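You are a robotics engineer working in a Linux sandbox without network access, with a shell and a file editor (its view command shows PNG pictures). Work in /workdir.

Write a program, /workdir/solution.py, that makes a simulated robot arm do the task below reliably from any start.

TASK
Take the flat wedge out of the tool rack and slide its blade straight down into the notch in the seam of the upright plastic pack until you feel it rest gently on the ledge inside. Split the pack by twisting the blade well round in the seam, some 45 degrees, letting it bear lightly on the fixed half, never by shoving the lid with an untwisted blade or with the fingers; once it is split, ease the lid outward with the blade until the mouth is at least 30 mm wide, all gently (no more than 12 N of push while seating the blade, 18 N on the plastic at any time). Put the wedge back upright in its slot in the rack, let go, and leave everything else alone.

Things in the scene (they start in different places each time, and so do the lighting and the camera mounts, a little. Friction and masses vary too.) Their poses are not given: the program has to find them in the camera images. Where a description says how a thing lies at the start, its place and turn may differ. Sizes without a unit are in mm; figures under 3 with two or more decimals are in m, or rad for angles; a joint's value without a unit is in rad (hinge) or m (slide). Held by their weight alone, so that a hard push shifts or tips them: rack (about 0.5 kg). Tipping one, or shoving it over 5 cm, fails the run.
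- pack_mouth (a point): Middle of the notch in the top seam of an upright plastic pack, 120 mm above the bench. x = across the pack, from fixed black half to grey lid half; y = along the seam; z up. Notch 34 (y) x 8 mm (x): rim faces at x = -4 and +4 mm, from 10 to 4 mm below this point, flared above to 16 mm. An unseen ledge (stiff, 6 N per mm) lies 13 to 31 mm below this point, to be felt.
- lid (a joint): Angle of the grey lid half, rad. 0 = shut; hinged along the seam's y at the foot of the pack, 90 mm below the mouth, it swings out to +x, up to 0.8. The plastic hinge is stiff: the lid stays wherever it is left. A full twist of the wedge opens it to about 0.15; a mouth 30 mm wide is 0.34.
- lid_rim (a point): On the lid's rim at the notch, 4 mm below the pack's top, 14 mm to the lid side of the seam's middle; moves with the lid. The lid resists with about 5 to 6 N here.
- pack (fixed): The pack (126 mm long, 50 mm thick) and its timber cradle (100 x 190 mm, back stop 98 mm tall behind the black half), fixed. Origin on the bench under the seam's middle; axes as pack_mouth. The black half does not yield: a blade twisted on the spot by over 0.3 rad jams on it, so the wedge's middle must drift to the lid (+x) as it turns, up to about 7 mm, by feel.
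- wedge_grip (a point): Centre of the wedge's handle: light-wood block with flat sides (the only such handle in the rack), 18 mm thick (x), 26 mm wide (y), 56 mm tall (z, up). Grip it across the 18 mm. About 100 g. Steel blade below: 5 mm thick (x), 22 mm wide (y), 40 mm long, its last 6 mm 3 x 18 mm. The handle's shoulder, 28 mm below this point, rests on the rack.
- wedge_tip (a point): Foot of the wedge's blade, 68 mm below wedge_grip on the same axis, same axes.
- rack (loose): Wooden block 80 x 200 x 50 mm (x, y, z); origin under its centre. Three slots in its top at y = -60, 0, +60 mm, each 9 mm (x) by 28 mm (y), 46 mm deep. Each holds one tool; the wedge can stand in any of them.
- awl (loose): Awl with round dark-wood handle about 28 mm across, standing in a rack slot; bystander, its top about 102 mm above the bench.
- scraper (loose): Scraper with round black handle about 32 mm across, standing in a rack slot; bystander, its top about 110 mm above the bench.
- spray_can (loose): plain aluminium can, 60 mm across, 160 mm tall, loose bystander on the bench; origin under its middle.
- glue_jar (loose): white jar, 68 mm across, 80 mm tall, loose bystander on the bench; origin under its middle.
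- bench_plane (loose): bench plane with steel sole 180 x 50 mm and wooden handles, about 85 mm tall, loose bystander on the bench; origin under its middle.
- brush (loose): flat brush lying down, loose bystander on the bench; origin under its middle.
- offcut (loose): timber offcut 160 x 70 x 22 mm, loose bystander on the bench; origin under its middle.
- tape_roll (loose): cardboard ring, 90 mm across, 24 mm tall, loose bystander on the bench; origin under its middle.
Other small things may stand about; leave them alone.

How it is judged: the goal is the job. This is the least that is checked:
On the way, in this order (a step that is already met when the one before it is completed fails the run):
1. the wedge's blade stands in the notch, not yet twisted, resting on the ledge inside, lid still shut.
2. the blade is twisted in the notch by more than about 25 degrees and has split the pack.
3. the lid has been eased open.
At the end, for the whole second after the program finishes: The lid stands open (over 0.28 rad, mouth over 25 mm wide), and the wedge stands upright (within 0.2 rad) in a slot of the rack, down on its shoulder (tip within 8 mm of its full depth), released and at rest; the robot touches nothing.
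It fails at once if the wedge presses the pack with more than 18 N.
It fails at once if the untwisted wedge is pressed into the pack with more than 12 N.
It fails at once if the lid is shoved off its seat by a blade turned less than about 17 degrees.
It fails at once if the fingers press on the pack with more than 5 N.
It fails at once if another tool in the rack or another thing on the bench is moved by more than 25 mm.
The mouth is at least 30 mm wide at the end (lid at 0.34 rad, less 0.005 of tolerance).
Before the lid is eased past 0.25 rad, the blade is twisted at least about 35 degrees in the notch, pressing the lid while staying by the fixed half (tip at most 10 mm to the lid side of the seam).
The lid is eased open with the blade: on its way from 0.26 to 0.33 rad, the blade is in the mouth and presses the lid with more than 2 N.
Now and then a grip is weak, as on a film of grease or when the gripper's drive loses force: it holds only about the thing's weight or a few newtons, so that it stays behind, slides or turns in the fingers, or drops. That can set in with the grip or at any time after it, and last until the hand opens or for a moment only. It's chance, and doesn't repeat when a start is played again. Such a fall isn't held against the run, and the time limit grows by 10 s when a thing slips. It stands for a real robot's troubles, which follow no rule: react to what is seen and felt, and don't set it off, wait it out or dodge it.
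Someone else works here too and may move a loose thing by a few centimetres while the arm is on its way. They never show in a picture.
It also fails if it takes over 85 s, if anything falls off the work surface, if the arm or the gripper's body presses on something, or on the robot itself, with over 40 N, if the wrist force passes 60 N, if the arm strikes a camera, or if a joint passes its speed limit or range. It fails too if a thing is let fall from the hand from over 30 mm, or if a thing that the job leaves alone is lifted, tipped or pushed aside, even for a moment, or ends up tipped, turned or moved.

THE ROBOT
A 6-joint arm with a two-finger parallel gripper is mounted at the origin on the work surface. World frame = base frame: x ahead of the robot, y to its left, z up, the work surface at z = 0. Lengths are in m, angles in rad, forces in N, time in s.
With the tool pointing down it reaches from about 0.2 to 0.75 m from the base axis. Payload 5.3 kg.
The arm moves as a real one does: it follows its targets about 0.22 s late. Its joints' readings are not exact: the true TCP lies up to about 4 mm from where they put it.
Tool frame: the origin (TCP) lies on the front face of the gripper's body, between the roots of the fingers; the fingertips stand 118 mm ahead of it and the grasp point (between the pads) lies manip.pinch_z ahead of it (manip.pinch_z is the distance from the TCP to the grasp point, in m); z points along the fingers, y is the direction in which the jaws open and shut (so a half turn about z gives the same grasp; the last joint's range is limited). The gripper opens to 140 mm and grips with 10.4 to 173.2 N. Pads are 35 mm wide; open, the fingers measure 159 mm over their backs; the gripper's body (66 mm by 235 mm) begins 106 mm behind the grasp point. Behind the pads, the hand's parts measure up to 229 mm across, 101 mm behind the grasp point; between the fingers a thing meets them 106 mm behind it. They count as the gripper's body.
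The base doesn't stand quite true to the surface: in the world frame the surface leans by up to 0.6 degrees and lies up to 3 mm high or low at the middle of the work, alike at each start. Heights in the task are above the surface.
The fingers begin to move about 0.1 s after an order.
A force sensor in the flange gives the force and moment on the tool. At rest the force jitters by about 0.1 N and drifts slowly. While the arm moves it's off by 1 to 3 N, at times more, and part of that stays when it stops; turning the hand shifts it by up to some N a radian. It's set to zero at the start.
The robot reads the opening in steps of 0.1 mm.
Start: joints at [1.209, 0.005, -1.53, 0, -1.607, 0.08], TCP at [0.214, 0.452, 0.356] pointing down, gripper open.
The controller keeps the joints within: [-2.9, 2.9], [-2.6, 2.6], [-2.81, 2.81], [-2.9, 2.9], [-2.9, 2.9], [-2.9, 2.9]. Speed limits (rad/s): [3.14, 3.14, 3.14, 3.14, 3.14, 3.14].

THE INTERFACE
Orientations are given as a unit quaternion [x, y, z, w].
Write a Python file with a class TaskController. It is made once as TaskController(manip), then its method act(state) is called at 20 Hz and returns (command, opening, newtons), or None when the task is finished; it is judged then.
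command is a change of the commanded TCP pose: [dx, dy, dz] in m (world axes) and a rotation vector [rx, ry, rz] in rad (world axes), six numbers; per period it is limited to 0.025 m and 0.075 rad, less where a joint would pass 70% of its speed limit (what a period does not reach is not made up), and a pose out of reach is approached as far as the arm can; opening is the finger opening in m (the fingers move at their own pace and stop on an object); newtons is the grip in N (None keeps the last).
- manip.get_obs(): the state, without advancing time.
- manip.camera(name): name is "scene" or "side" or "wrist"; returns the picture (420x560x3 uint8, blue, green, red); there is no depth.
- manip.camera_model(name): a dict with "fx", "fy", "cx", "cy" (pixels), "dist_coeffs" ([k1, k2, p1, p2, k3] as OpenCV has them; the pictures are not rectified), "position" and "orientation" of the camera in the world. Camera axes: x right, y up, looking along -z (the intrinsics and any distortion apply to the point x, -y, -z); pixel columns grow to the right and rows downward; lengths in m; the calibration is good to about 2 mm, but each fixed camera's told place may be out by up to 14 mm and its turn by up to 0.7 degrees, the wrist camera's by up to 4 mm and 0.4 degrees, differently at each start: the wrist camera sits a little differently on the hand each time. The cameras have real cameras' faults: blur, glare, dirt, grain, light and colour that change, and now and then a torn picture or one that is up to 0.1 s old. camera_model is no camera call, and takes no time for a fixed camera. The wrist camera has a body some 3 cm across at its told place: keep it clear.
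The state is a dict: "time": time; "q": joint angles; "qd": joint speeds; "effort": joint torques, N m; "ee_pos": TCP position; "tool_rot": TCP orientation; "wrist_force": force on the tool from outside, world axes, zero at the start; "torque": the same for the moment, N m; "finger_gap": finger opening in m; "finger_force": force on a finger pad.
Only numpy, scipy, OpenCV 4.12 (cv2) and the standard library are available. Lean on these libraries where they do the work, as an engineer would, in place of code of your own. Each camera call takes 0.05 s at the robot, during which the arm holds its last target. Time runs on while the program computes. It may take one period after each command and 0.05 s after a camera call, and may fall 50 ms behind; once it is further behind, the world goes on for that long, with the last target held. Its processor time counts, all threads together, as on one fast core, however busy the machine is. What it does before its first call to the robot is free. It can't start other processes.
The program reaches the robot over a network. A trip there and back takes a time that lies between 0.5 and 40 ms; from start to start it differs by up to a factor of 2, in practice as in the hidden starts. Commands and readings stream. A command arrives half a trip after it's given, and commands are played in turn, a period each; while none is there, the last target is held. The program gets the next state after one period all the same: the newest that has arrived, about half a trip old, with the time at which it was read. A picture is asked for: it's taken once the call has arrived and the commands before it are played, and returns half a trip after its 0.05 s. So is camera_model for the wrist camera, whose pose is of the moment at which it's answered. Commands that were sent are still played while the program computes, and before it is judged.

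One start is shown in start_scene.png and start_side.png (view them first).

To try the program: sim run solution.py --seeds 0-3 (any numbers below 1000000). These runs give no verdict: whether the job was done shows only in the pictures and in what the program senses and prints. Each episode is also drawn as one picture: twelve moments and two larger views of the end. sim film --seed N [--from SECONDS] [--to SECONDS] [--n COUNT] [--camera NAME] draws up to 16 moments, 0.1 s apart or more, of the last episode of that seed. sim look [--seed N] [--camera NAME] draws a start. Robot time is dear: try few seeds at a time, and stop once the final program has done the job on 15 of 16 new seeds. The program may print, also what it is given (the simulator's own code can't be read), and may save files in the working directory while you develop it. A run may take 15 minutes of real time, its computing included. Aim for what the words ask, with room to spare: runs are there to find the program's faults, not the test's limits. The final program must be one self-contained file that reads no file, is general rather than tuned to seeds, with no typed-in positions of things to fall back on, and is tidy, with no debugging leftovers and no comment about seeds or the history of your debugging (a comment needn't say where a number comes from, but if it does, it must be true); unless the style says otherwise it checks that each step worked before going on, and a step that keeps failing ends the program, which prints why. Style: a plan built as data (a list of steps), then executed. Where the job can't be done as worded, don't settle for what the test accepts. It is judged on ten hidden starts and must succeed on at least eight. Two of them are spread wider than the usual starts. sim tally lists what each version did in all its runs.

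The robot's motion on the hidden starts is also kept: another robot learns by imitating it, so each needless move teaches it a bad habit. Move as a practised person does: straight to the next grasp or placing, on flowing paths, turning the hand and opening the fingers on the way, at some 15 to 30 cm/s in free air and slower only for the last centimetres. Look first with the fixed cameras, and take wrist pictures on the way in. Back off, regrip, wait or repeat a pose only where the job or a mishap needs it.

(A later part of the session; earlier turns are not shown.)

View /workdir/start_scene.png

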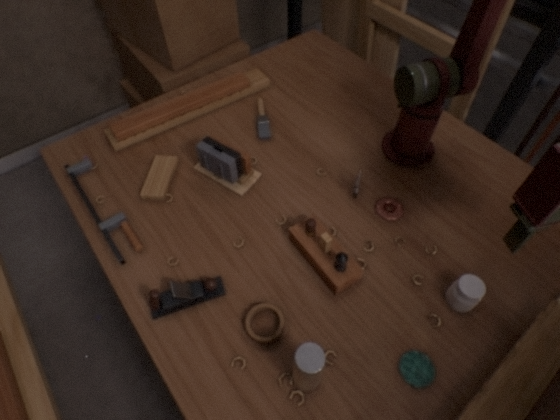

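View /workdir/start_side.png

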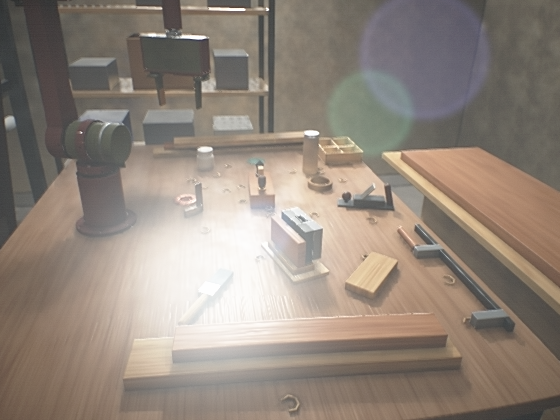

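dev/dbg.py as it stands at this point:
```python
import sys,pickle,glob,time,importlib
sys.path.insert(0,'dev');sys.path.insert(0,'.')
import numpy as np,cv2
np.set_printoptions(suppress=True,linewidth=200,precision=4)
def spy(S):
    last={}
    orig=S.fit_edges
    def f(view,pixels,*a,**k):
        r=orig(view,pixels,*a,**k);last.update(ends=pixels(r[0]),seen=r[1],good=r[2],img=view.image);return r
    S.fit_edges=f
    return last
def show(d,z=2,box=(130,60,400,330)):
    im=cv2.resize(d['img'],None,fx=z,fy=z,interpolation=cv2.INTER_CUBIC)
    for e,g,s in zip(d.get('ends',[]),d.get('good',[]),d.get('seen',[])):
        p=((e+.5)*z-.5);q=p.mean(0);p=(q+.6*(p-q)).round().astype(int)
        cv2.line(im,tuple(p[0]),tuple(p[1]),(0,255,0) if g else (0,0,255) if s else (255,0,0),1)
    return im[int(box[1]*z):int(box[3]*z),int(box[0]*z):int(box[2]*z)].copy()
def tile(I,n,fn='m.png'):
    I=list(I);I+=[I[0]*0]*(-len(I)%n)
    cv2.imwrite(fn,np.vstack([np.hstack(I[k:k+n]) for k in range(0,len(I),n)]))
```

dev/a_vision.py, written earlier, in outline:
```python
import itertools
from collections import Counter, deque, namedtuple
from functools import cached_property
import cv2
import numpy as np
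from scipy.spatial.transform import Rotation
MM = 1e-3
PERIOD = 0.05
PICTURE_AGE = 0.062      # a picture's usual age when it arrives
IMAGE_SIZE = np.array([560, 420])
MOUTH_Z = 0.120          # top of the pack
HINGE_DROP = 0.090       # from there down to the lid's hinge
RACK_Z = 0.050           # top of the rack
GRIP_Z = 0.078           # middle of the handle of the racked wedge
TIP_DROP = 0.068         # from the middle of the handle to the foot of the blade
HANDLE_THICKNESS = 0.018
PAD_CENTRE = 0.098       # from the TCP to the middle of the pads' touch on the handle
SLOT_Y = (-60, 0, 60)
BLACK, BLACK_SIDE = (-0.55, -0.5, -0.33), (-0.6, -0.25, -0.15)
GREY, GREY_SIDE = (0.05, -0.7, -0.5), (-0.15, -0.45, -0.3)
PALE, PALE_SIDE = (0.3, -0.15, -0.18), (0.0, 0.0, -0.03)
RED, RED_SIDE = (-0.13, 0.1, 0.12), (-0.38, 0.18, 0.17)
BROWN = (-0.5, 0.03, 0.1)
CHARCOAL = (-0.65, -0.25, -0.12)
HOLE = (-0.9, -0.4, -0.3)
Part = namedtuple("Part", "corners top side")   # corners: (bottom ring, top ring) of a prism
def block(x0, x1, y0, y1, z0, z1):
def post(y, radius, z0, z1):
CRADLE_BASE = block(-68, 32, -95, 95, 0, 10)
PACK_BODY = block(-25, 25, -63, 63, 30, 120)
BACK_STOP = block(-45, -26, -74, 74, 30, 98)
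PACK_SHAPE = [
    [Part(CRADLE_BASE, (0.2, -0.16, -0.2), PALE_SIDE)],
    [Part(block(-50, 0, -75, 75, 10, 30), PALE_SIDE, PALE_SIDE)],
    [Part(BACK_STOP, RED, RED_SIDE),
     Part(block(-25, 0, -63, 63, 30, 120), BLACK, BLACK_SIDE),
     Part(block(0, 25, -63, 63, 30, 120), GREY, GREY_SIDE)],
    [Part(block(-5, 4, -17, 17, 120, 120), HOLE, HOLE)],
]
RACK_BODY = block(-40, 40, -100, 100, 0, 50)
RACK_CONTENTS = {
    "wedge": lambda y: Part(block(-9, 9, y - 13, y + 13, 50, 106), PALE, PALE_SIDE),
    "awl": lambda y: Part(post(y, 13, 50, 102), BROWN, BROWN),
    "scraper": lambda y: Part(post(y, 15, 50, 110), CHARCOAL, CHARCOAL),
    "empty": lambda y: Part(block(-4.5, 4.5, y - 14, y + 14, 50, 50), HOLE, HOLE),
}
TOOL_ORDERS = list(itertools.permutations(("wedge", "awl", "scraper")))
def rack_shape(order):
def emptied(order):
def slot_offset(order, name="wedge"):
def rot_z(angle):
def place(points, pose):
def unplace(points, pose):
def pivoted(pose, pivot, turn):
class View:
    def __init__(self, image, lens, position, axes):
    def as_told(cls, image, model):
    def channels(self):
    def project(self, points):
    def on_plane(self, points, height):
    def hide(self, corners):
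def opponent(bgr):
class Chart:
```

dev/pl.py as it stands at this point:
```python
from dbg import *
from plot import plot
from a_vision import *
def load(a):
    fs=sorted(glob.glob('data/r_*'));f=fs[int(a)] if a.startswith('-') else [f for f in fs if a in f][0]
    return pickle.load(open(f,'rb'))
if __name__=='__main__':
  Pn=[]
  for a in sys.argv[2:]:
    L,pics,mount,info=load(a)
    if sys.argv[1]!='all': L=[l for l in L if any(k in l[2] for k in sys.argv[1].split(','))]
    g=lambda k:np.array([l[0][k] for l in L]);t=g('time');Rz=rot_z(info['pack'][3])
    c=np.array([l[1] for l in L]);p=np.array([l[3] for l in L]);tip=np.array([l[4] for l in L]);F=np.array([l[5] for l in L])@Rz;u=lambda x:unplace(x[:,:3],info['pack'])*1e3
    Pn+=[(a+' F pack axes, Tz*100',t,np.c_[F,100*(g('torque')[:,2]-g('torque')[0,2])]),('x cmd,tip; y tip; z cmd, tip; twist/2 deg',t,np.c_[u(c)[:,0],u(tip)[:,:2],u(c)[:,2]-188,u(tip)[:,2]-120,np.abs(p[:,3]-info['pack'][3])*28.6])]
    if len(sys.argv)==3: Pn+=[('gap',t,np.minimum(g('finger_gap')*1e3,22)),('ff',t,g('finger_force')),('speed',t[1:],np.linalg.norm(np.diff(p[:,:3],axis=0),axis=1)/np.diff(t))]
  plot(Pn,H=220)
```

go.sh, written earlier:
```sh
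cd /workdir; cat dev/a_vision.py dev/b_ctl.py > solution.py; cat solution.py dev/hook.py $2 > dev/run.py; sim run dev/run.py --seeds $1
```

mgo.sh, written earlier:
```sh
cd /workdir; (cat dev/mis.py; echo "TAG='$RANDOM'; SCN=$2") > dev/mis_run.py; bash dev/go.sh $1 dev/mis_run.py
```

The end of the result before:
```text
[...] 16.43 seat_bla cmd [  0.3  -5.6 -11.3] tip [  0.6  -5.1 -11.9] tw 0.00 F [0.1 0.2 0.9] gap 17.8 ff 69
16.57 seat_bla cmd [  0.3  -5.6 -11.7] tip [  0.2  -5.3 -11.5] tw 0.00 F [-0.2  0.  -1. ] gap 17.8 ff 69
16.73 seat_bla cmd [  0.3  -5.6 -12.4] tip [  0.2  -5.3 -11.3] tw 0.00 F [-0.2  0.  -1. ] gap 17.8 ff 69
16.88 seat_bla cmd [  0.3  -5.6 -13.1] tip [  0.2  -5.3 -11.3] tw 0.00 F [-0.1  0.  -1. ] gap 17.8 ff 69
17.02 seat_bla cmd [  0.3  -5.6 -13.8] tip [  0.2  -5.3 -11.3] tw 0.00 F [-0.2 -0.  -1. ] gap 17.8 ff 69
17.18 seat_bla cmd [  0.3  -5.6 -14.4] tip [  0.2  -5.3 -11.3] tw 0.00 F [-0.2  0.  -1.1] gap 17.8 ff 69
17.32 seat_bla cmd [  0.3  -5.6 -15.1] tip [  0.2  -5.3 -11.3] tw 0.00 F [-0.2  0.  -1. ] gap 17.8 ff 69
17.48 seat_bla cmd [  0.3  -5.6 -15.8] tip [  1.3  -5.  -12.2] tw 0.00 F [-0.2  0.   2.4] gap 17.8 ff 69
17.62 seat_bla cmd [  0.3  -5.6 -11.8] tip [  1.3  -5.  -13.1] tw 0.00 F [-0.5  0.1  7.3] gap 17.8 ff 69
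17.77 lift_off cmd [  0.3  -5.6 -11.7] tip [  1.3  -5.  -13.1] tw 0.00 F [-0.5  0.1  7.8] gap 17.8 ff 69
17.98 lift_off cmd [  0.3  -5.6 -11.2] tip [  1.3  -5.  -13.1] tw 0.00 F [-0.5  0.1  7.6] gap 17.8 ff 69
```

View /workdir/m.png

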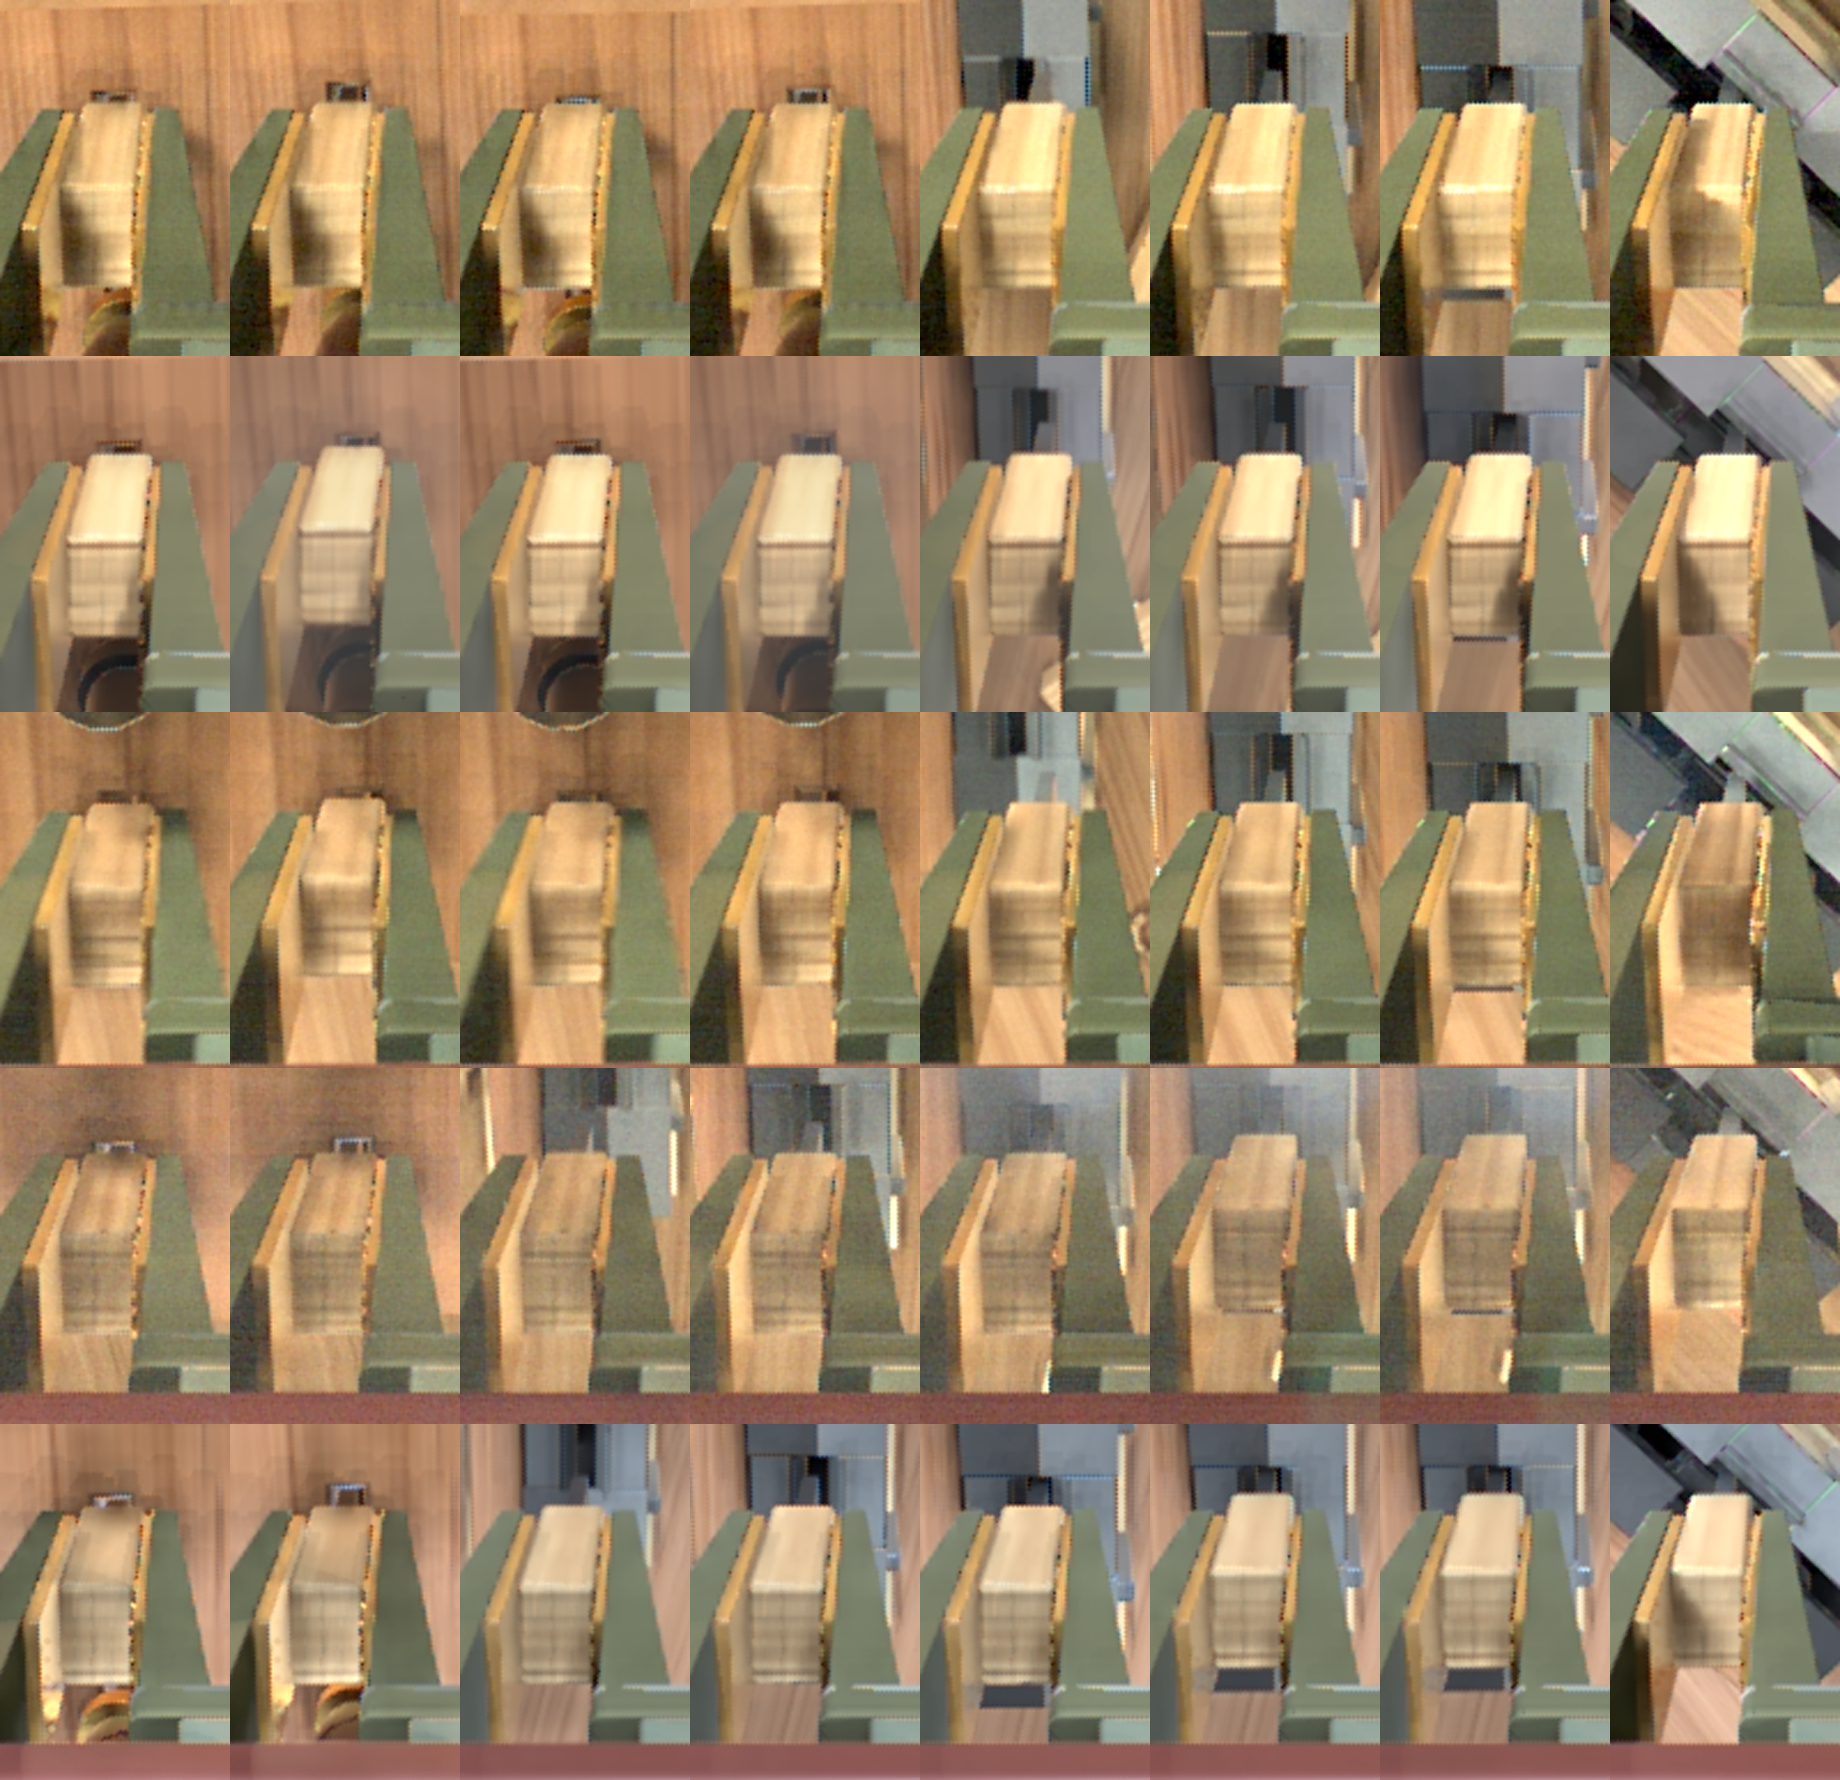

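```bash
cd /workdir; cat > dev/t13.py <<'E'
from dbg import *
import a_vision as S
from a_vision import *
from pl import load
last=spy(S);I=[]
for a in sys.argv[1:]:
    L,pics,mount,info=load(a)
    for p in pics:
        if p[0]!='carry_to_slot':continue
        v=View(*p[2:6]);v.hidden=p[6]
        F=[x for x in info['fits'] if x[1]=='fit_rack' and abs(x[0]-p[7]['time'])<.01]
        print(a,round(p[7]['time'],1),[(x[2][1].round(4),round(x[2][2],2),round(x[2][3],2)) for x in F][:3],info['slot'])
        r=fit_rack(v,F[-1][2][0],emptied(info['order']));I.append(show(last,2,(175,60,335,340)))
tile(I,6)
E
python3 dev/t13.py 587873 800158 832724 705460
```

View /workdir/m.png

```text
587873 31.1 [(array([ 0.6213,  0.1647, -0.0023, -0.0498]), np.float64(0.2), np.float64(0.7)), (array([ 0.5803,  0.2253, -0.0013, -0.0674]), np.float64(1.0), np.float64(0.9))] [ 0.581   0.2253 -0.0015 -0.0826]
587873 32.0 [(array([ 0.626 ,  0.225 , -0.0008, -0.0447]), np.float64(0.62), np.float64(0.7))] [ 0.581   0.2253 -0.0015 -0.0826]
587873 33.2 [(array([ 0.5801,  0.2247, -0.0021, -0.0697]), np.float64(1.0), np.float64(0.5))] [ 0.581   0.2253 -0.0015 -0.0826]
587873 34.5 [(array([ 0.6264,  0.2247, -0.002 ,  0.0159]), np.float64(0.56), np.float64(0.3)), (array([ 0.5812,  0.2255, -0.0015, -0.0726]), np.float64(1.0), np.float64(0.8))] [ 0.581   0.2253 -0.0015 -0.0826]
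800158 26.9 [(array([ 0.615 , -0.2435,  0.0002,  0.3319]), np.float64(1.0), np.float64(0.33)), (array([ 0.615 , -0.2435,  0.0002,  0.3319]), np.float64(1.0), np.float64(0.33)), (array([ 0.6132, -0.2476,  0.0002,  0.0321]), np.float64(0.23), np.float64(0.5))] [ 0.6157 -0.2427 -0.0005  0.332 ]
800158 27.2 [(array([ 0.6157, -0.2434,  0.0001,  0.3386]), np.float64(1.0), np.float64(0.75))] [ 0.6157 -0.2427 -0.0005  0.332 ]
800158 28.1 [(array([ 0.616 , -0.2432, -0.0003,  0.3411]), np.float64(1.0), np.float64(0.8))] [ 0.6157 -0.2427 -0.0005  0.332 ]
832724 26.3 [(array([ 0.5504,  0.2377, -0.0031,  0.0061]), np.float64(0.86), np.float64(0.5))] [ 0.5505  0.2384 -0.0029 -0.0298]
832724 27.2 [(array([ 0.5495,  0.222 , -0.002 , -0.0066]), np.float64(0.6), np.float64(0.0)), (array([ 0.5498,  0.239 , -0.0026, -0.0045]), np.float64(0.94), np.float64(0.67))] [ 0.5505  0.2384 -0.0029 -0.0298]
705460 25.3 [(array([ 0.5312, -0.1589, -0.0024, -0.0606]), np.float64(1.0), np.float64(0.33)), (array([ 0.5312, -0.1589, -0.0024, -0.0605]), np.float64(1.0), np.float64(0.67))] [ 0.5311 -0.1583 -0.0026 -0.0703]
705460 26.2 [(array([ 0.5306, -0.1578, -0.0052, -0.0617]), np.float64(1.0), np.float64(0.75))] [ 0.5311 -0.1583 -0.0026 -0.0703]
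```

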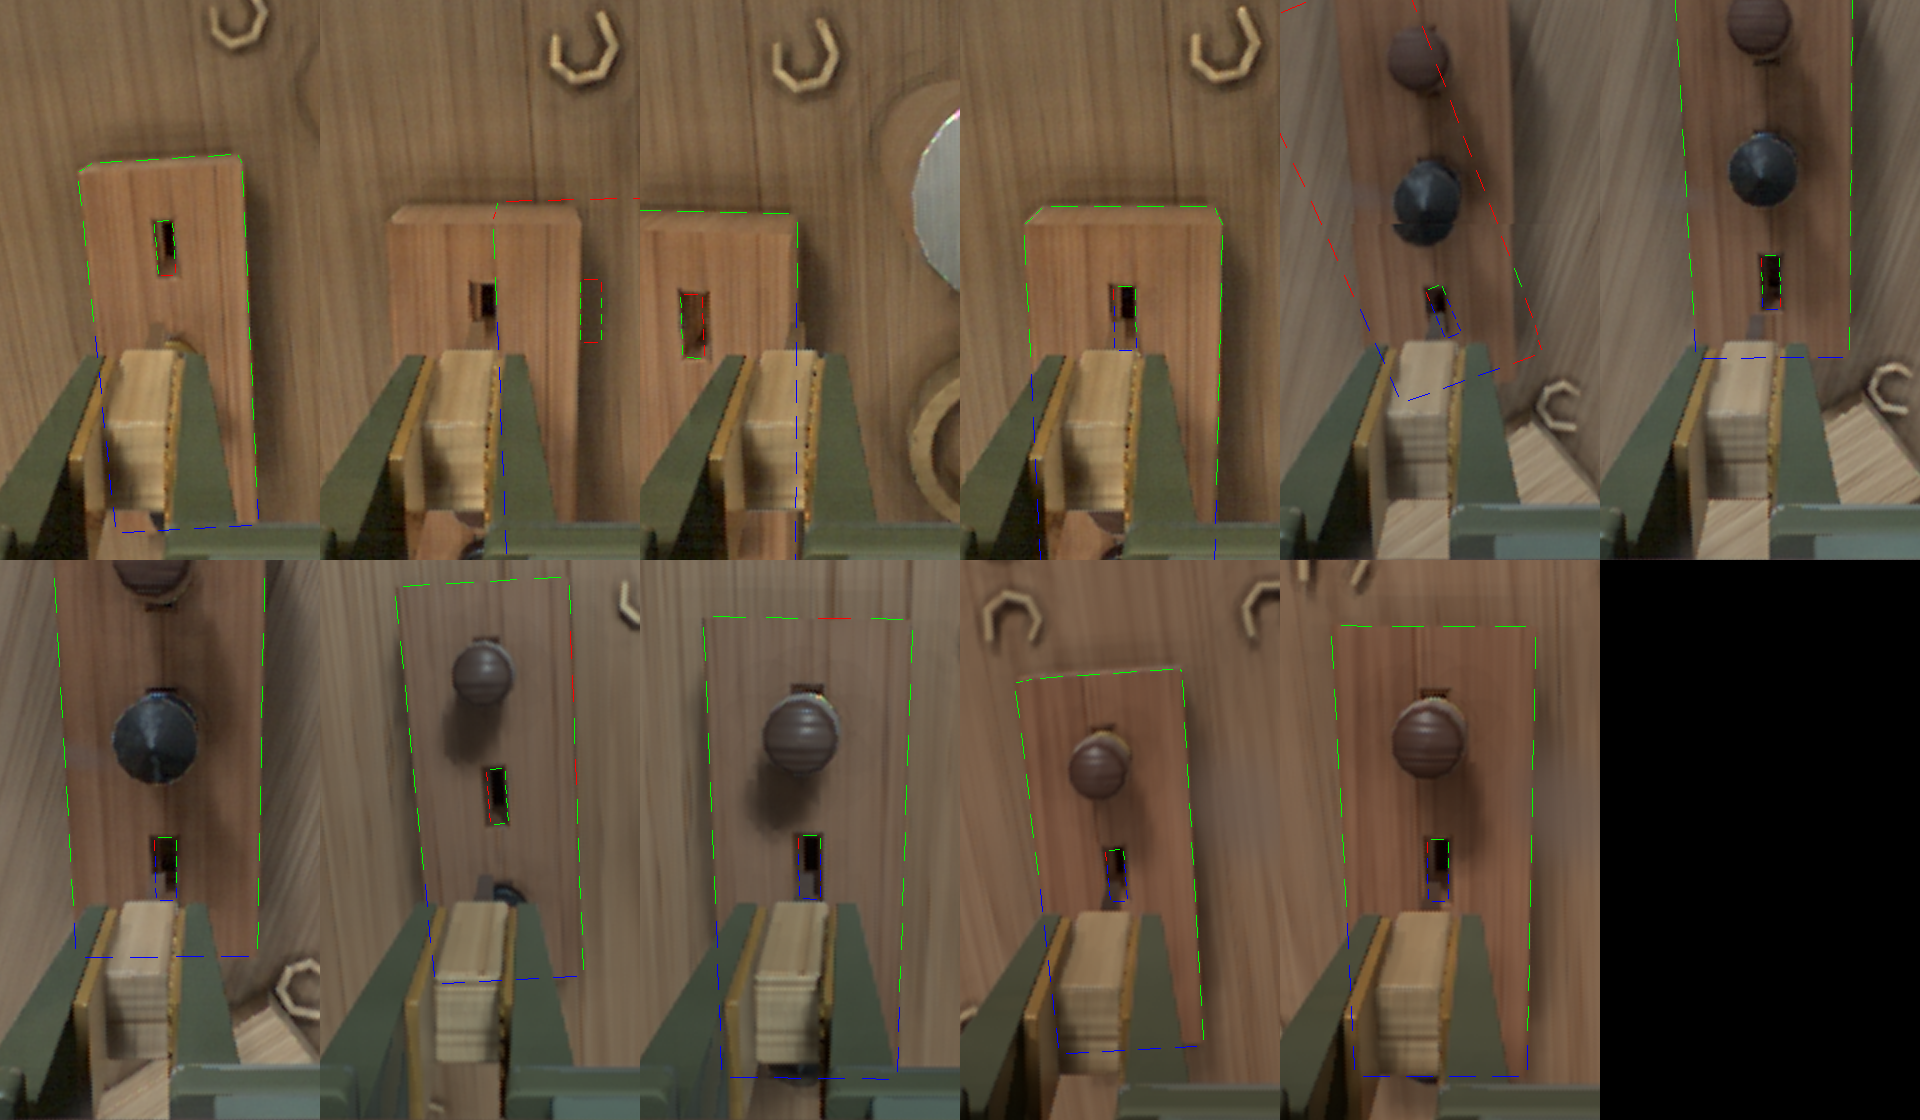

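```bash
cd /workdir && cat dev/a_vision.py
```

```bash
cd /workdir && cat dev/b_ctl.py
```

```bash
cd /workdir && cat dev/hook.py dev/go.sh dev/mgo.sh dev/t9.py dev/t13.py dev/pl.py; ls dev data | head -120
```

```text
"""Split a plastic pack with the flat wedge from the tool rack, then put the wedge back.

The job is a list of steps (PLAN). Each step is a generator that yields once per control
period and raises StepFailed when its own check does not hold.

A pose is [x, y, z, yaw] in the world. Shapes are written in mm, everything else is in SI units.
"""
import itertools
from collections import Counter, deque, namedtuple
from functools import cached_property

import cv2
import numpy as np
from scipy.spatial.transform import Rotation

MM = 1e-3
PERIOD = 0.05
PICTURE_AGE = 0.062      # a picture's usual age when it arrives
IMAGE_SIZE = np.array([560, 420])

# ---------------------------------------------------------------- shapes

MOUTH_Z = 0.120          # top of the pack
HINGE_DROP = 0.090       # from there down to the lid's hinge
RACK_Z = 0.050           # top of the rack
GRIP_Z = 0.078           # middle of the handle of the racked wedge
TIP_DROP = 0.068         # from the middle of the handle to the foot of the blade
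HANDLE_THICKNESS = 0.018
PAD_CENTRE = 0.098       # from the TCP to the middle of the pads' touch on the handle
SLOT_Y = (-60, 0, 60)

# Tones are (lightness, warmth, redness) as log ratios to the bench around.
BLACK, BLACK_SIDE = (-0.55, -0.5, -0.33), (-0.6, -0.25, -0.15)
GREY, GREY_SIDE = (0.05, -0.7, -0.5), (-0.15, -0.45, -0.3)
PALE, PALE_SIDE = (0.3, -0.15, -0.18), (0.0, 0.0, -0.03)
RED, RED_SIDE = (-0.13, 0.1, 0.12), (-0.38, 0.18, 0.17)
BROWN = (-0.5, 0.03, 0.1)
CHARCOAL = (-0.65, -0.25, -0.12)
HOLE = (-0.9, -0.4, -0.3)

Part = namedtuple("Part", "corners top side")   # corners: (bottom ring, top ring) of a prism


def block(x0, x1, y0, y1, z0, z1):
    return MM * np.array([[(x0, y0, z), (x1, y0, z), (x1, y1, z), (x0, y1, z)] for z in (z0, z1)], float)


def post(y, radius, z0, z1):
    a = np.linspace(0, 2 * np.pi, 10, endpoint=False)
    return MM * np.array([np.c_[radius * np.cos(a), y + radius * np.sin(a), np.full_like(a, z)] for z in (z0, z1)])


# A shape is a list of layers, lowest first; a layer is a list of parts.
CRADLE_BASE = block(-68, 32, -95, 95, 0, 10)
PACK_BODY = block(-25, 25, -63, 63, 30, 120)
BACK_STOP = block(-45, -26, -74, 74, 30, 98)
PACK_SHAPE = [
    [Part(CRADLE_BASE, (0.2, -0.16, -0.2), PALE_SIDE)],
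    [Part(block(-50, 0, -75, 75, 10, 30), PALE_SIDE, PALE_SIDE)],
    [Part(BACK_STOP, RED, RED_SIDE),
     Part(block(-25, 0, -63, 63, 30, 120), BLACK, BLACK_SIDE),
     Part(block(0, 25, -63, 63, 30, 120), GREY, GREY_SIDE)],
    [Part(block(-5, 4, -17, 17, 120, 120), HOLE, HOLE)],
]
RACK_BODY = block(-40, 40, -100, 100, 0, 50)
RACK_CONTENTS = {
    "wedge": lambda y: Part(block(-9, 9, y - 13, y + 13, 50, 106), PALE, PALE_SIDE),
    "awl": lambda y: Part(post(y, 13, 50, 102), BROWN, BROWN),
    "scraper": lambda y: Part(post(y, 15, 50, 110), CHARCOAL, CHARCOAL),
    "empty": lambda y: Part(block(-4.5, 4.5, y - 14, y + 14, 50, 50), HOLE, HOLE),
}
TOOL_ORDERS = list(itertools.permutations(("wedge", "awl", "scraper")))


def rack_shape(order):
    return [[Part(RACK_BODY, RED, RED_SIDE)], [RACK_CONTENTS[name](y) for name, y in zip(order, SLOT_Y)]]


def emptied(order):
    return tuple("empty" if name == "wedge" else name for name in order)


def slot_offset(order, name="wedge"):
    return np.array([0, SLOT_Y[order.index(name)] * MM, 0])


def rot_z(angle):
    c, s = np.cos(angle), np.sin(angle)
    return np.array([[c, -s, 0.0], [s, c, 0.0], [0.0, 0.0, 1.0]])


def place(points, pose):
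    """Points of a thing's own frame, in the world."""
    return np.asarray(points) @ rot_z(pose[3]).T + pose[:3]


def unplace(points, pose):
    return (np.asarray(points) - pose[:3]) @ rot_z(pose[3])


def pivoted(pose, pivot, turn):
    """The pose after a turn about a point of the thing's own frame."""
    yaw = pose[3] + turn
    return np.r_[place(pivot, pose) - rot_z(yaw) @ pivot, yaw]


# ---------------------------------------------------------------- vision

class View:
    """A picture with the pose of its camera (axes: x right, y down, z ahead)."""

    def __init__(self, image, lens, position, axes):
        self.image, self.lens, self.position, self.axes = image, lens, position, axes
        self.hidden = np.zeros(image.shape[:2], np.uint8)

    @classmethod
    def as_told(cls, image, model):
        axes = Rotation.from_quat(model["orientation"]).as_matrix() * [1, -1, -1]
        return cls(image, model, np.array(model["position"], float), axes)

    @cached_property
    def channels(self):
        """Lightness, warmth and redness as shares of the picture's usual lightness."""
        channels = opponent(cv2.GaussianBlur(self.image.astype(np.float32), (0, 0), 0.7))
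        return channels / (np.median(channels[::8, ::8, 0]) + 1)

    def project(self, points):
        local = (points - self.position) @ self.axes
        xy = local[..., :2] / np.maximum(local[..., 2:], MM)
        r2 = np.minimum((xy ** 2).sum(-1, keepdims=True), 1.0)
        k1, k2, _, _, k3 = self.lens["dist_coeffs"]
        xy = xy * (1 + r2 * (k1 + r2 * (k2 + r2 * k3)))
        return xy * [self.lens["fx"], self.lens["fy"]] + [self.lens["cx"], self.lens["cy"]]

    def on_plane(self, points, height):
        """Where the rays through the points meet a level plane."""
        rays = points - self.position
        return self.position[:2] + rays[..., :2] * (height - self.position[2]) / rays[..., 2:]

    def hide(self, corners):
        """Mark the part of the picture that a convex body covers."""
        outline = cv2.convexHull(self.project(corners.reshape(-1, 3)).round().astype(np.int32))
        cv2.fillConvexPoly(self.hidden, outline, 1)
        cv2.polylines(self.hidden, [outline], True, 1, 5)


def opponent(bgr):
    """Lightness, warmth and redness."""
    return cv2.transform(bgr, np.array([[1 / 3, 1 / 3, 1 / 3], [-1.3, 0, 1.3], [0, -2, 2]]))


class Chart:
    """A picture laid flat on a level plane, in which drawn shapes are matched."""
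    HEIGHT = 0.07

    def __init__(self, view, centre, half, cell):
        self.view, self.cell = view, cell
        self.origin = np.subtract(centre, half)
        x, y = np.meshgrid(*[self.origin[k] + np.arange(0, 2 * half[k], cell) for k in (0, 1)])
        uv = view.project(np.dstack([x, y, np.full_like(x, self.HEIGHT)])).astype(np.float32)
        pixels_per_cell = cell * view.lens["fx"] / np.linalg.norm(view.position - [*centre, self.HEIGHT])
        smooth = cv2.GaussianBlur(view.image, (0, 0), 0.4 * pixels_per_cell)
        flat = cv2.remap(smooth, uv, None, cv2.INTER_LINEAR, borderMode=cv2.BORDER_REPLICATE)
        self.seen = cv2.remap(1 - view.hidden, uv, None, cv2.INTER_NEAREST).astype(np.float32)
        bench = flat.copy()
        bench[self.seen == 0] = np.median(flat[self.seen > 0], axis=0) if self.seen.any() else 0
        bench = cv2.resize(bench, None, fx=cell / 0.012, fy=cell / 0.012, interpolation=cv2.INTER_AREA)
        bench = cv2.resize(cv2.medianBlur(bench, 25), flat.shape[1::-1])
        ratio = np.log((flat + np.float32(8)) / (bench + np.float32(8)))
        self.plain = opponent(ratio) * self.seen[..., None]
        self.tones = self.band_pass(np.clip(self.plain, np.float32([-0.8, -0.3, -0.25]), 0.45)) * self.seen[..., None]

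    def band_pass(self, tones):
        """Play down broad shadows and play up redness."""
        broad = cv2.GaussianBlur(tones, (0, 0), 0.018 / self.cell, borderType=cv2.BORDER_CONSTANT)
        return (tones - 0.8 * broad) * np.float32([1, 1, 1.6])

    def draw(self, shape, pose):
        """The shape's tones as this chart would show them, and the cell of the drawing's corner."""
        parts = []
        for layer in shape:
            placed = [part._replace(corners=place(part.corners, pose)) for part in layer]
            parts += sorted(placed, key=lambda p: -np.linalg.norm(p.corners[0].mean(0)[:2] - self.view.position[:2]))
        outlines = [(self.view.on_plane(p.corners, self.HEIGHT) - self.origin) / self.cell for p in parts]
        points = np.concatenate([o.reshape(-1, 2) for o in outlines])
        corner = np.floor(points.min(0)).astype(int) - 3
        size = np.ceil(points.max(0)).astype(int) + 4 - corner
        canvas = np.zeros((2 * size[1], 2 * size[0], 3), np.float32)
        for outline, part in zip(outlines, parts):
            fine = np.round(((outline - corner) * 2 + 0.5) * 16).astype(np.int32)
            cv2.fillConvexPoly(canvas, cv2.convexHull(fine.reshape(-1, 2)), part.side, shift=4)
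            cv2.fillConvexPoly(canvas, fine[1], part.top, shift=4)
        return cv2.resize(canvas, tuple(size), interpolation=cv2.INTER_AREA), corner

    def window(self, layer, corner, size):
        shift = np.float32([[1, 0, -corner[0]], [0, 1, -corner[1]]])
        return cv2.warpAffine(layer, shift, tuple(size), flags=cv2.INTER_NEAREST)

    def match(self, shape, pose, reach):
        """Slide the shape by up to `reach` from the pose: (best correlation, its pose)."""
        drawing, corner = self.draw(shape, pose)
        cells = int(round(reach / self.cell))
        window = self.window(self.tones, corner - cells, np.add(drawing.shape[1::-1], 2 * cells))
        drawing = self.band_pass(drawing)
        scores = cv2.matchTemplate(window, drawing, cv2.TM_CCOEFF_NORMED)
        if self.view.hidden.any():
            energy = (drawing ** 2).sum(2)
            in_sight = cv2.matchTemplate(self.window(self.seen, corner - cells, window.shape[1::-1]), energy, cv2.TM_CCORR)
            scores /= np.sqrt(np.maximum(in_sight / energy.sum(), 0.3))
        _, score, _, at = cv2.minMaxLoc(scores)
        return score, pose + np.r_[(np.array(at) - cells) * self.cell, 0, 0]

    def misfit(self, shape, pose):
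        """How far the tones of the shape's top parts, against the part below, are from the drawing's."""
        drawing, corner = self.draw(shape, pose)
        size = drawing.shape[1::-1]
        error = self.window(self.plain, corner, size) - drawing
        seen = self.window(self.seen, corner, size)
        means = []
        for marked in (shape[-2][0], *shape[-1]):
            mask = [[part._replace(top=float(part is marked), side=0) for part in layer] for layer in shape]
            weights = self.draw(mask, pose)[0][..., 0] ** 2 * seen
            if weights.sum() > 2:
                means.append(np.tensordot(weights, error, 2) / weights.sum())
        return float(np.minimum(np.abs(np.subtract(means[1:], means[0])), 0.4).mean()) if len(means) > 1 else 0.2


Sighting = namedtuple("Sighting", "score pose variant")
WORK_CENTRE, WORK_HALF = np.array([0.5, 0.0]), np.array([0.26, 0.48])


def match_near(chart, shape, pose, reach, turns):
    """Best (score, pose) of a shape near a pose."""
    score, at = max((chart.match(shape, pose + [0, 0, 0, turn], reach) for turn in turns), key=lambda m: m[0])
    return score - chart.misfit(shape, at), at


def search_bench(view, shapes, turn_range):
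    """The best sighting of one of the shapes anywhere within the arm's reach."""
    coarse = Chart(view, WORK_CENTRE, WORK_HALF + 0.17, 0.008)
    fine = Chart(view, WORK_CENTRE, WORK_HALF + 0.17, 0.004)
    centres = [WORK_CENTRE + WORK_HALF * [0, v] for v in (-2 / 3, 0, 2 / 3)]
    yaws = np.arange(-turn_range / 2, turn_range / 2, np.pi / 12)
    rough = [Sighting(*coarse.match(shape, np.r_[xy + [0.05, 0], 0, yaw], 0.21), variant)
             for (variant, shape), xy, yaw in itertools.product(enumerate(shapes), centres, yaws)]
    picked = []
    for new in sorted(rough, key=lambda s: -s.score):
        if len(picked) < 2 + 2 * len(shapes) and all(
                new.variant != old.variant or np.linalg.norm(new.pose[:2] - old.pose[:2]) > 0.03 for old in picked):
            picked.append(new)
    return max((Sighting(*match_near(fine, shapes[s.variant], s.pose, 0.016, (-0.14, -0.07, 0, 0.07, 0.14)), s.variant)
                for s in picked), key=lambda s: s.score)


def cut_edges(edges, length):
    """Cut edges (start, end, contrast) into short pieces.

    A contrast is the tone on the left less the tone on the right; a fourth number, if given,
    stands for a step in lightness of either sign.
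    """
    ends, contrasts = [], []
    for start, end, contrast in edges:
        count = max(1, round(np.linalg.norm(np.subtract(end, start)) / length))
        points = np.linspace(start, end, count + 1)
        ends += zip(points[:-1], points[1:])
        contrasts += [np.pad(contrast, (0, 4 - len(contrast))) / np.linalg.norm(contrast)] * count
    return np.array(ends), np.array(contrasts)


def in_metres(edges):
    return [(MM * np.array(a, float), MM * np.array(b, float), c) for a, b, c in edges]


def ring_edges(points, contrast):
    return [(a, b, contrast) for a, b in zip(points, np.roll(points, -1, axis=0))]


def silhouette_edges(view, corners, pose, contrast):
    """The outline of a convex part as the camera sees it; contrast is inside less outside."""
    corners = corners.reshape(-1, 3)
    flat = view.on_plane(place(corners, pose), 0.0).astype(np.float32)
    return ring_edges(corners[cv2.convexHull(flat, returnPoints=False).ravel()], contrast)


def fit_edges(view, pixels, contrasts, spread, reaches):
    """Fit the parameters of an edge model to the picture.

    pixels(parameters) gives the ends of each piece of edge, spread is the parameters' prior
    spread about zero, and each round looks for the edges within its reach (in pixels).
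    Returns the parameters and, per piece, whether it is in sight and whether it lies on an edge.
    """
    spread = np.array(spread)
    unit = np.eye(len(spread))
    scaled = np.zeros(len(spread))
    along = np.linspace(0.08, 0.92, 7)[:, None, None]
    for reach in reaches:
        ends = pixels(scaled * spread)
        span = ends[:, 1] - ends[:, 0]
        left = span[:, ::-1] * [1, -1] / (np.linalg.norm(span, axis=1, keepdims=True) + 1e-9)
        steps = np.arange(-reach - 1, reach + 1.1, 0.5)
        at = ends[:, None, None, 0] + along * span[:, None, None] + steps[:, None] * left[:, None, None]
        profiles = cv2.remap(view.channels, at.reshape(-1, len(steps), 2).astype(np.float32), None, cv2.INTER_LINEAR,
                             borderMode=cv2.BORDER_REPLICATE).reshape(*at.shape[:3], 3).mean(1)
        slopes = profiles[:, 2:] - profiles[:, :-2]
        slope = np.einsum("nsc,nc->ns", np.dstack([slopes, np.abs(slopes[..., 0])]), contrasts)
        peak = 1 + np.argmax((slope * np.exp(-0.5 * (steps[1:-1] / reach) ** 2))[:, 1:-1], axis=1)
        before, strength, after = (slope[np.arange(len(peak)), peak + k] for k in (-1, 0, 1))
        offsets = steps[peak + 1] + np.clip(0.25 * (after - before) / np.maximum(2 * strength - before - after, 1e-6),
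                                            -0.5, 0.5)
        seen = ((ends > 2) & (ends < IMAGE_SIZE - 3)).all((1, 2))
        inside = np.clip(ends, 0, IMAGE_SIZE - 1).astype(int)
        seen &= ~view.hidden[inside[..., 1], inside[..., 0]].any(1)
        trust = 2 * np.sqrt(np.clip(strength / 0.06, 0, 1)) * seen
        jacobian = np.stack([((pixels((scaled + 0.01 * e) * spread) - ends).mean(1) * left).sum(1) / 0.01
                             for e in unit], axis=1)
        change = np.zeros(len(spread))
        for tolerance in np.geomspace(reach, max(0.6, reach / 5), 6):
            weights = trust / (1 + ((offsets - jacobian @ change) / tolerance) ** 2)
            change = np.linalg.lstsq(np.vstack([jacobian * weights[:, None], unit]),
                                     np.r_[offsets * weights, -scaled], rcond=None)[0]
        scaled = scaled + change
    good = seen & (np.abs(offsets - jacobian @ change) < 1.2) & (strength > 0.015)
    return scaled * spread, seen, good


def share(good, seen):
    return good.sum() / max(seen.sum(), 4)


def calibrate_mount(view, gap):
    """Correct the wrist camera's pose in the tool frame from the fingers' outlines."""
    g, contrast = gap / 2 / MM, (0.5, 0.5, 1.0)
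    outline = [((-g - 14.7, 30), (-g - 8.7, 114)), ((-g - 8, 116.5), (-g - 3.5, 116.5)),
               ((-g - 2.6, 113), (-g - 2.6, 54)), ((g + 2.6, 54), (g + 2.6, 113)),
               ((g + 3.5, 116.5), (g + 8, 116.5)), ((g + 8.7, 114), (g + 14.4, 34)),
               ((g + 20, 27.5), (g + 42, 27.5))]
    ends, contrasts = cut_edges(in_metres([((17, *a), (17, *b), contrast) for a, b in outline]), 0.012)

    def pixels(p):
        return view.project((ends - view.position - p[:3]) @ Rotation.from_rotvec(p[3:]).as_matrix() + view.position)

    p, seen, good = fit_edges(view, pixels, contrasts, [0.002] * 3 + [0.003] * 3, (12, 6, 3, 2))
    return view.position + p[:3], Rotation.from_rotvec(p[3:]).as_matrix() @ view.axes, share(good, seen)


def fit_pack(view, pose):
    """The pack's pose from its seam and outline, and the share of edges that agree."""
    seam, grey, black = (-1, 0, 0), (0, -1, -0.6), (-0.5, -1, -0.6)
    top = [((0, 19), (0, 61), seam), ((0, -61), (0, -19), seam)] * 3 + [
        ((25, -61), (25, 61), grey), ((23, 63), (2, 63), grey), ((2, -63), (23, -63), grey),
        ((-25, 61), (-25, -61), black), ((-2, 63), (-23, 63), black), ((-23, -63), (-2, -63), black)]
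    if unplace(view.position, pose)[1] > 0:
        notch_end, cradle_end = ((4, 17), (0.5, 17)), ((30, 95, 10), (-66, 95, 10))
    else:
        notch_end, cradle_end = ((0.5, -17), (4, -17)), ((-66, -95, 10), (30, -95, 10))
    top += [(*notch_end, seam)] * 3
    edges = [((*a, 120), (*b, 120), c) for a, b, c in top] + [(*cradle_end, (1, -0.3, -0.6))]
    ends, contrasts = cut_edges(in_metres(edges), 0.011)
    p, seen, good = fit_edges(view, lambda p: view.project(place(ends, pose + p)), contrasts,
                              (0.005, 0.005, 0.003, 0.06), (8, 4, 2))
    return pose + p, share(good, seen)


def fit_lid(view, pose):
    """The lid's angle from the outline of its top, and the share of edges that agree."""
    inner, outer = (1, 0, 0), (0, -1, -0.6)
    top = [((0, 61), (0, 19), inner), ((0, -19), (0, -61), inner), ((25, -61), (25, 61), outer),
           ((23, 63), (2, 63), outer), ((2, -63), (23, -63), outer)]
    ends, contrasts = cut_edges(in_metres([((*a, 90), (*b, 90), c) for a, b, c in top]), 0.011)

    def pixels(angle, p):
        swung = ends @ Rotation.from_euler("y", angle + p[0]).as_matrix().T
        return view.project(place(swung + [0, p[1], MOUTH_Z - HINGE_DROP + p[2]], pose))

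    fits = []
    for angle in np.arange(0, 0.65, 0.1):
        p, seen, good = fit_edges(view, lambda p: pixels(angle, p), contrasts, (0.05, 0.001, 0.001), (7, 2))
        fits.append((angle + p[0], share(good, seen)))
    return max(fits, key=lambda fit: fit[1])


def fit_rack(view, pose, order):
    """The rack's pose, the pose of the wedge (or of its empty slot), and the shares of edges that agree."""
    wanted = "wedge" if "wedge" in order else "empty"
    slot = slot_offset(order, wanted)
    corners = RACK_CONTENTS[wanted](0).corners
    if wanted == "wedge":
        slot_pose = np.r_[place(slot, pose), pose[3]]
        edges = ring_edges(corners[1], (1, -0.2, -0.4)) + silhouette_edges(view, corners, slot_pose, (0.6, -0.3, -0.8))
        play = (0.0015, 0.002, 0.01)
    else:
        edges = ring_edges(corners[1], (-1, -0.4, -0.3)) * 2
        play = (0.0005, 0.0007, 0.002)
    own_ends, own_contrasts = cut_edges(edges, 0.008)
    rack_ends, rack_contrasts = cut_edges(silhouette_edges(view, RACK_BODY, pose, (0, 0.2, 1, 0.7)), 0.02)

    def poses(p):
        rack = pose + p[:4]
        return rack, np.r_[place(slot + [p[4], p[5], 0], rack), rack[3] + p[6]]

    def pixels(p):
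        rack, own = poses(p)
        return view.project(np.concatenate([place(own_ends, own), place(rack_ends, rack)]))

    p, seen, good = fit_edges(view, pixels, np.vstack([own_contrasts, rack_contrasts]),
                              (0.005, 0.005, 0.002, 0.06, *play), (7, 4, 2))
    n = len(own_ends)
    return *poses(p), share(good[n:], seen[n:]), share(good[:n], seen[:n])


def held(points, hold):
    """Tool-frame points of a wedge whose hold is (slide toward the blade, pitch between the pads)."""
    slide, pitch = hold
    x, z = points[..., 0], points[..., 2] + slide - PAD_CENTRE
    c, s = np.cos(pitch), np.sin(pitch)
    x, z = c * x + s * z, c * z - s * x + PAD_CENTRE
    return np.stack([x, np.broadcast_to(points[..., 1], x.shape), z], axis=-1)


class HoldTracker:
    """Follows the handle between the fingers by its cross edges and grain. Views are in the tool frame."""
    ROWS = np.arange(170.0, 350.0, 0.5)
    HOLDS = np.array(list(itertools.product(np.arange(-32, 40) * MM, np.arange(-32, 33) / 80)))

    def __init__(self, view, pinch):
        """The view is taken just after the fingers have closed."""
        shoulder, crease, back = corners = np.array([(12.3, 0, 28), (13, 0, -28), (-13, 0, -28)]) * MM + [0, 0, pinch]
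        centre = view.project(corners)
        self.columns = np.interp(self.ROWS, centre[:, 1], centre[:, 0])
        edges, grain = self.profiles(view)
        shifts = MM * np.array(list(itertools.product(np.arange(-3, 3.1, 0.25), [0], np.arange(-5, 5.1, 0.5))))
        fit = (self.read(grain, view, shoulder + shifts) - 0.5 * self.read(grain, view, crease + shifts)
               + self.read(edges, view, corners + shifts[:, None]).sum(1) - ((shifts / [0.006, 1, 0.012]) ** 2).sum(1))
        self.corners = shoulder, crease, back = corners + shifts[np.argmax(fit)]
        self.front = np.linspace(shoulder, crease, 12)[1:-1]
        self.top = np.linspace(crease, back, 36)[:-2]
        self.grain = self.read(grain, view, self.top)
        self.grain -= self.grain.mean()

    def profiles(self, view):
        """Down the handle's middle, row by row: the strength of cross edges, and the signed grain."""
        grid = np.dstack(np.broadcast_arrays(self.columns[:, None] + np.arange(-8, 9), self.ROWS[:, None]))
        strip = cv2.remap(view.channels, grid.astype(np.float32), None, cv2.INTER_LINEAR)
        slope = np.median(np.gradient(strip, axis=0), axis=1) / (strip[..., :1].mean(1) + 0.1)
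        strength = np.linalg.norm(slope * [1, 0.7, 0.7], axis=1)
        return strength / (strength + 0.025), np.tanh(slope[:, 0] / 0.03)

    def read(self, profile, view, points):
        return np.interp(view.project(points)[..., 1], self.ROWS, profile, left=0, right=0)

    def measure(self, view, last):
        """The hold now: the last one, unless another fits clearly better."""
        edges, grain = self.profiles(view)
        holds = self.HOLDS.T[..., None]
        grain = self.read(grain, view, held(self.top, holds))
        grain -= grain.mean(1, keepdims=True)
        scores = (self.read(edges, view, held(self.corners, holds)) @ [1.5, 0.7, 1.0]
                  - 2 * self.read(edges, view, held(self.front, holds)).mean(1)
                  + 1.5 * grain @ self.grain / (np.linalg.norm(grain, axis=1) * np.linalg.norm(self.grain) + 0.5))
        changes = np.abs(self.HOLDS - last)
        unchanged = scores[(changes < [0.0026, 0.03]).all(1)].max()
        scores += 0.15 * (changes[:, 1] < 1e-6)   # a plain slide is the likelier slip
        return self.HOLDS[np.argmax(scores)] if scores.max() > unchanged + 0.35 else last
```

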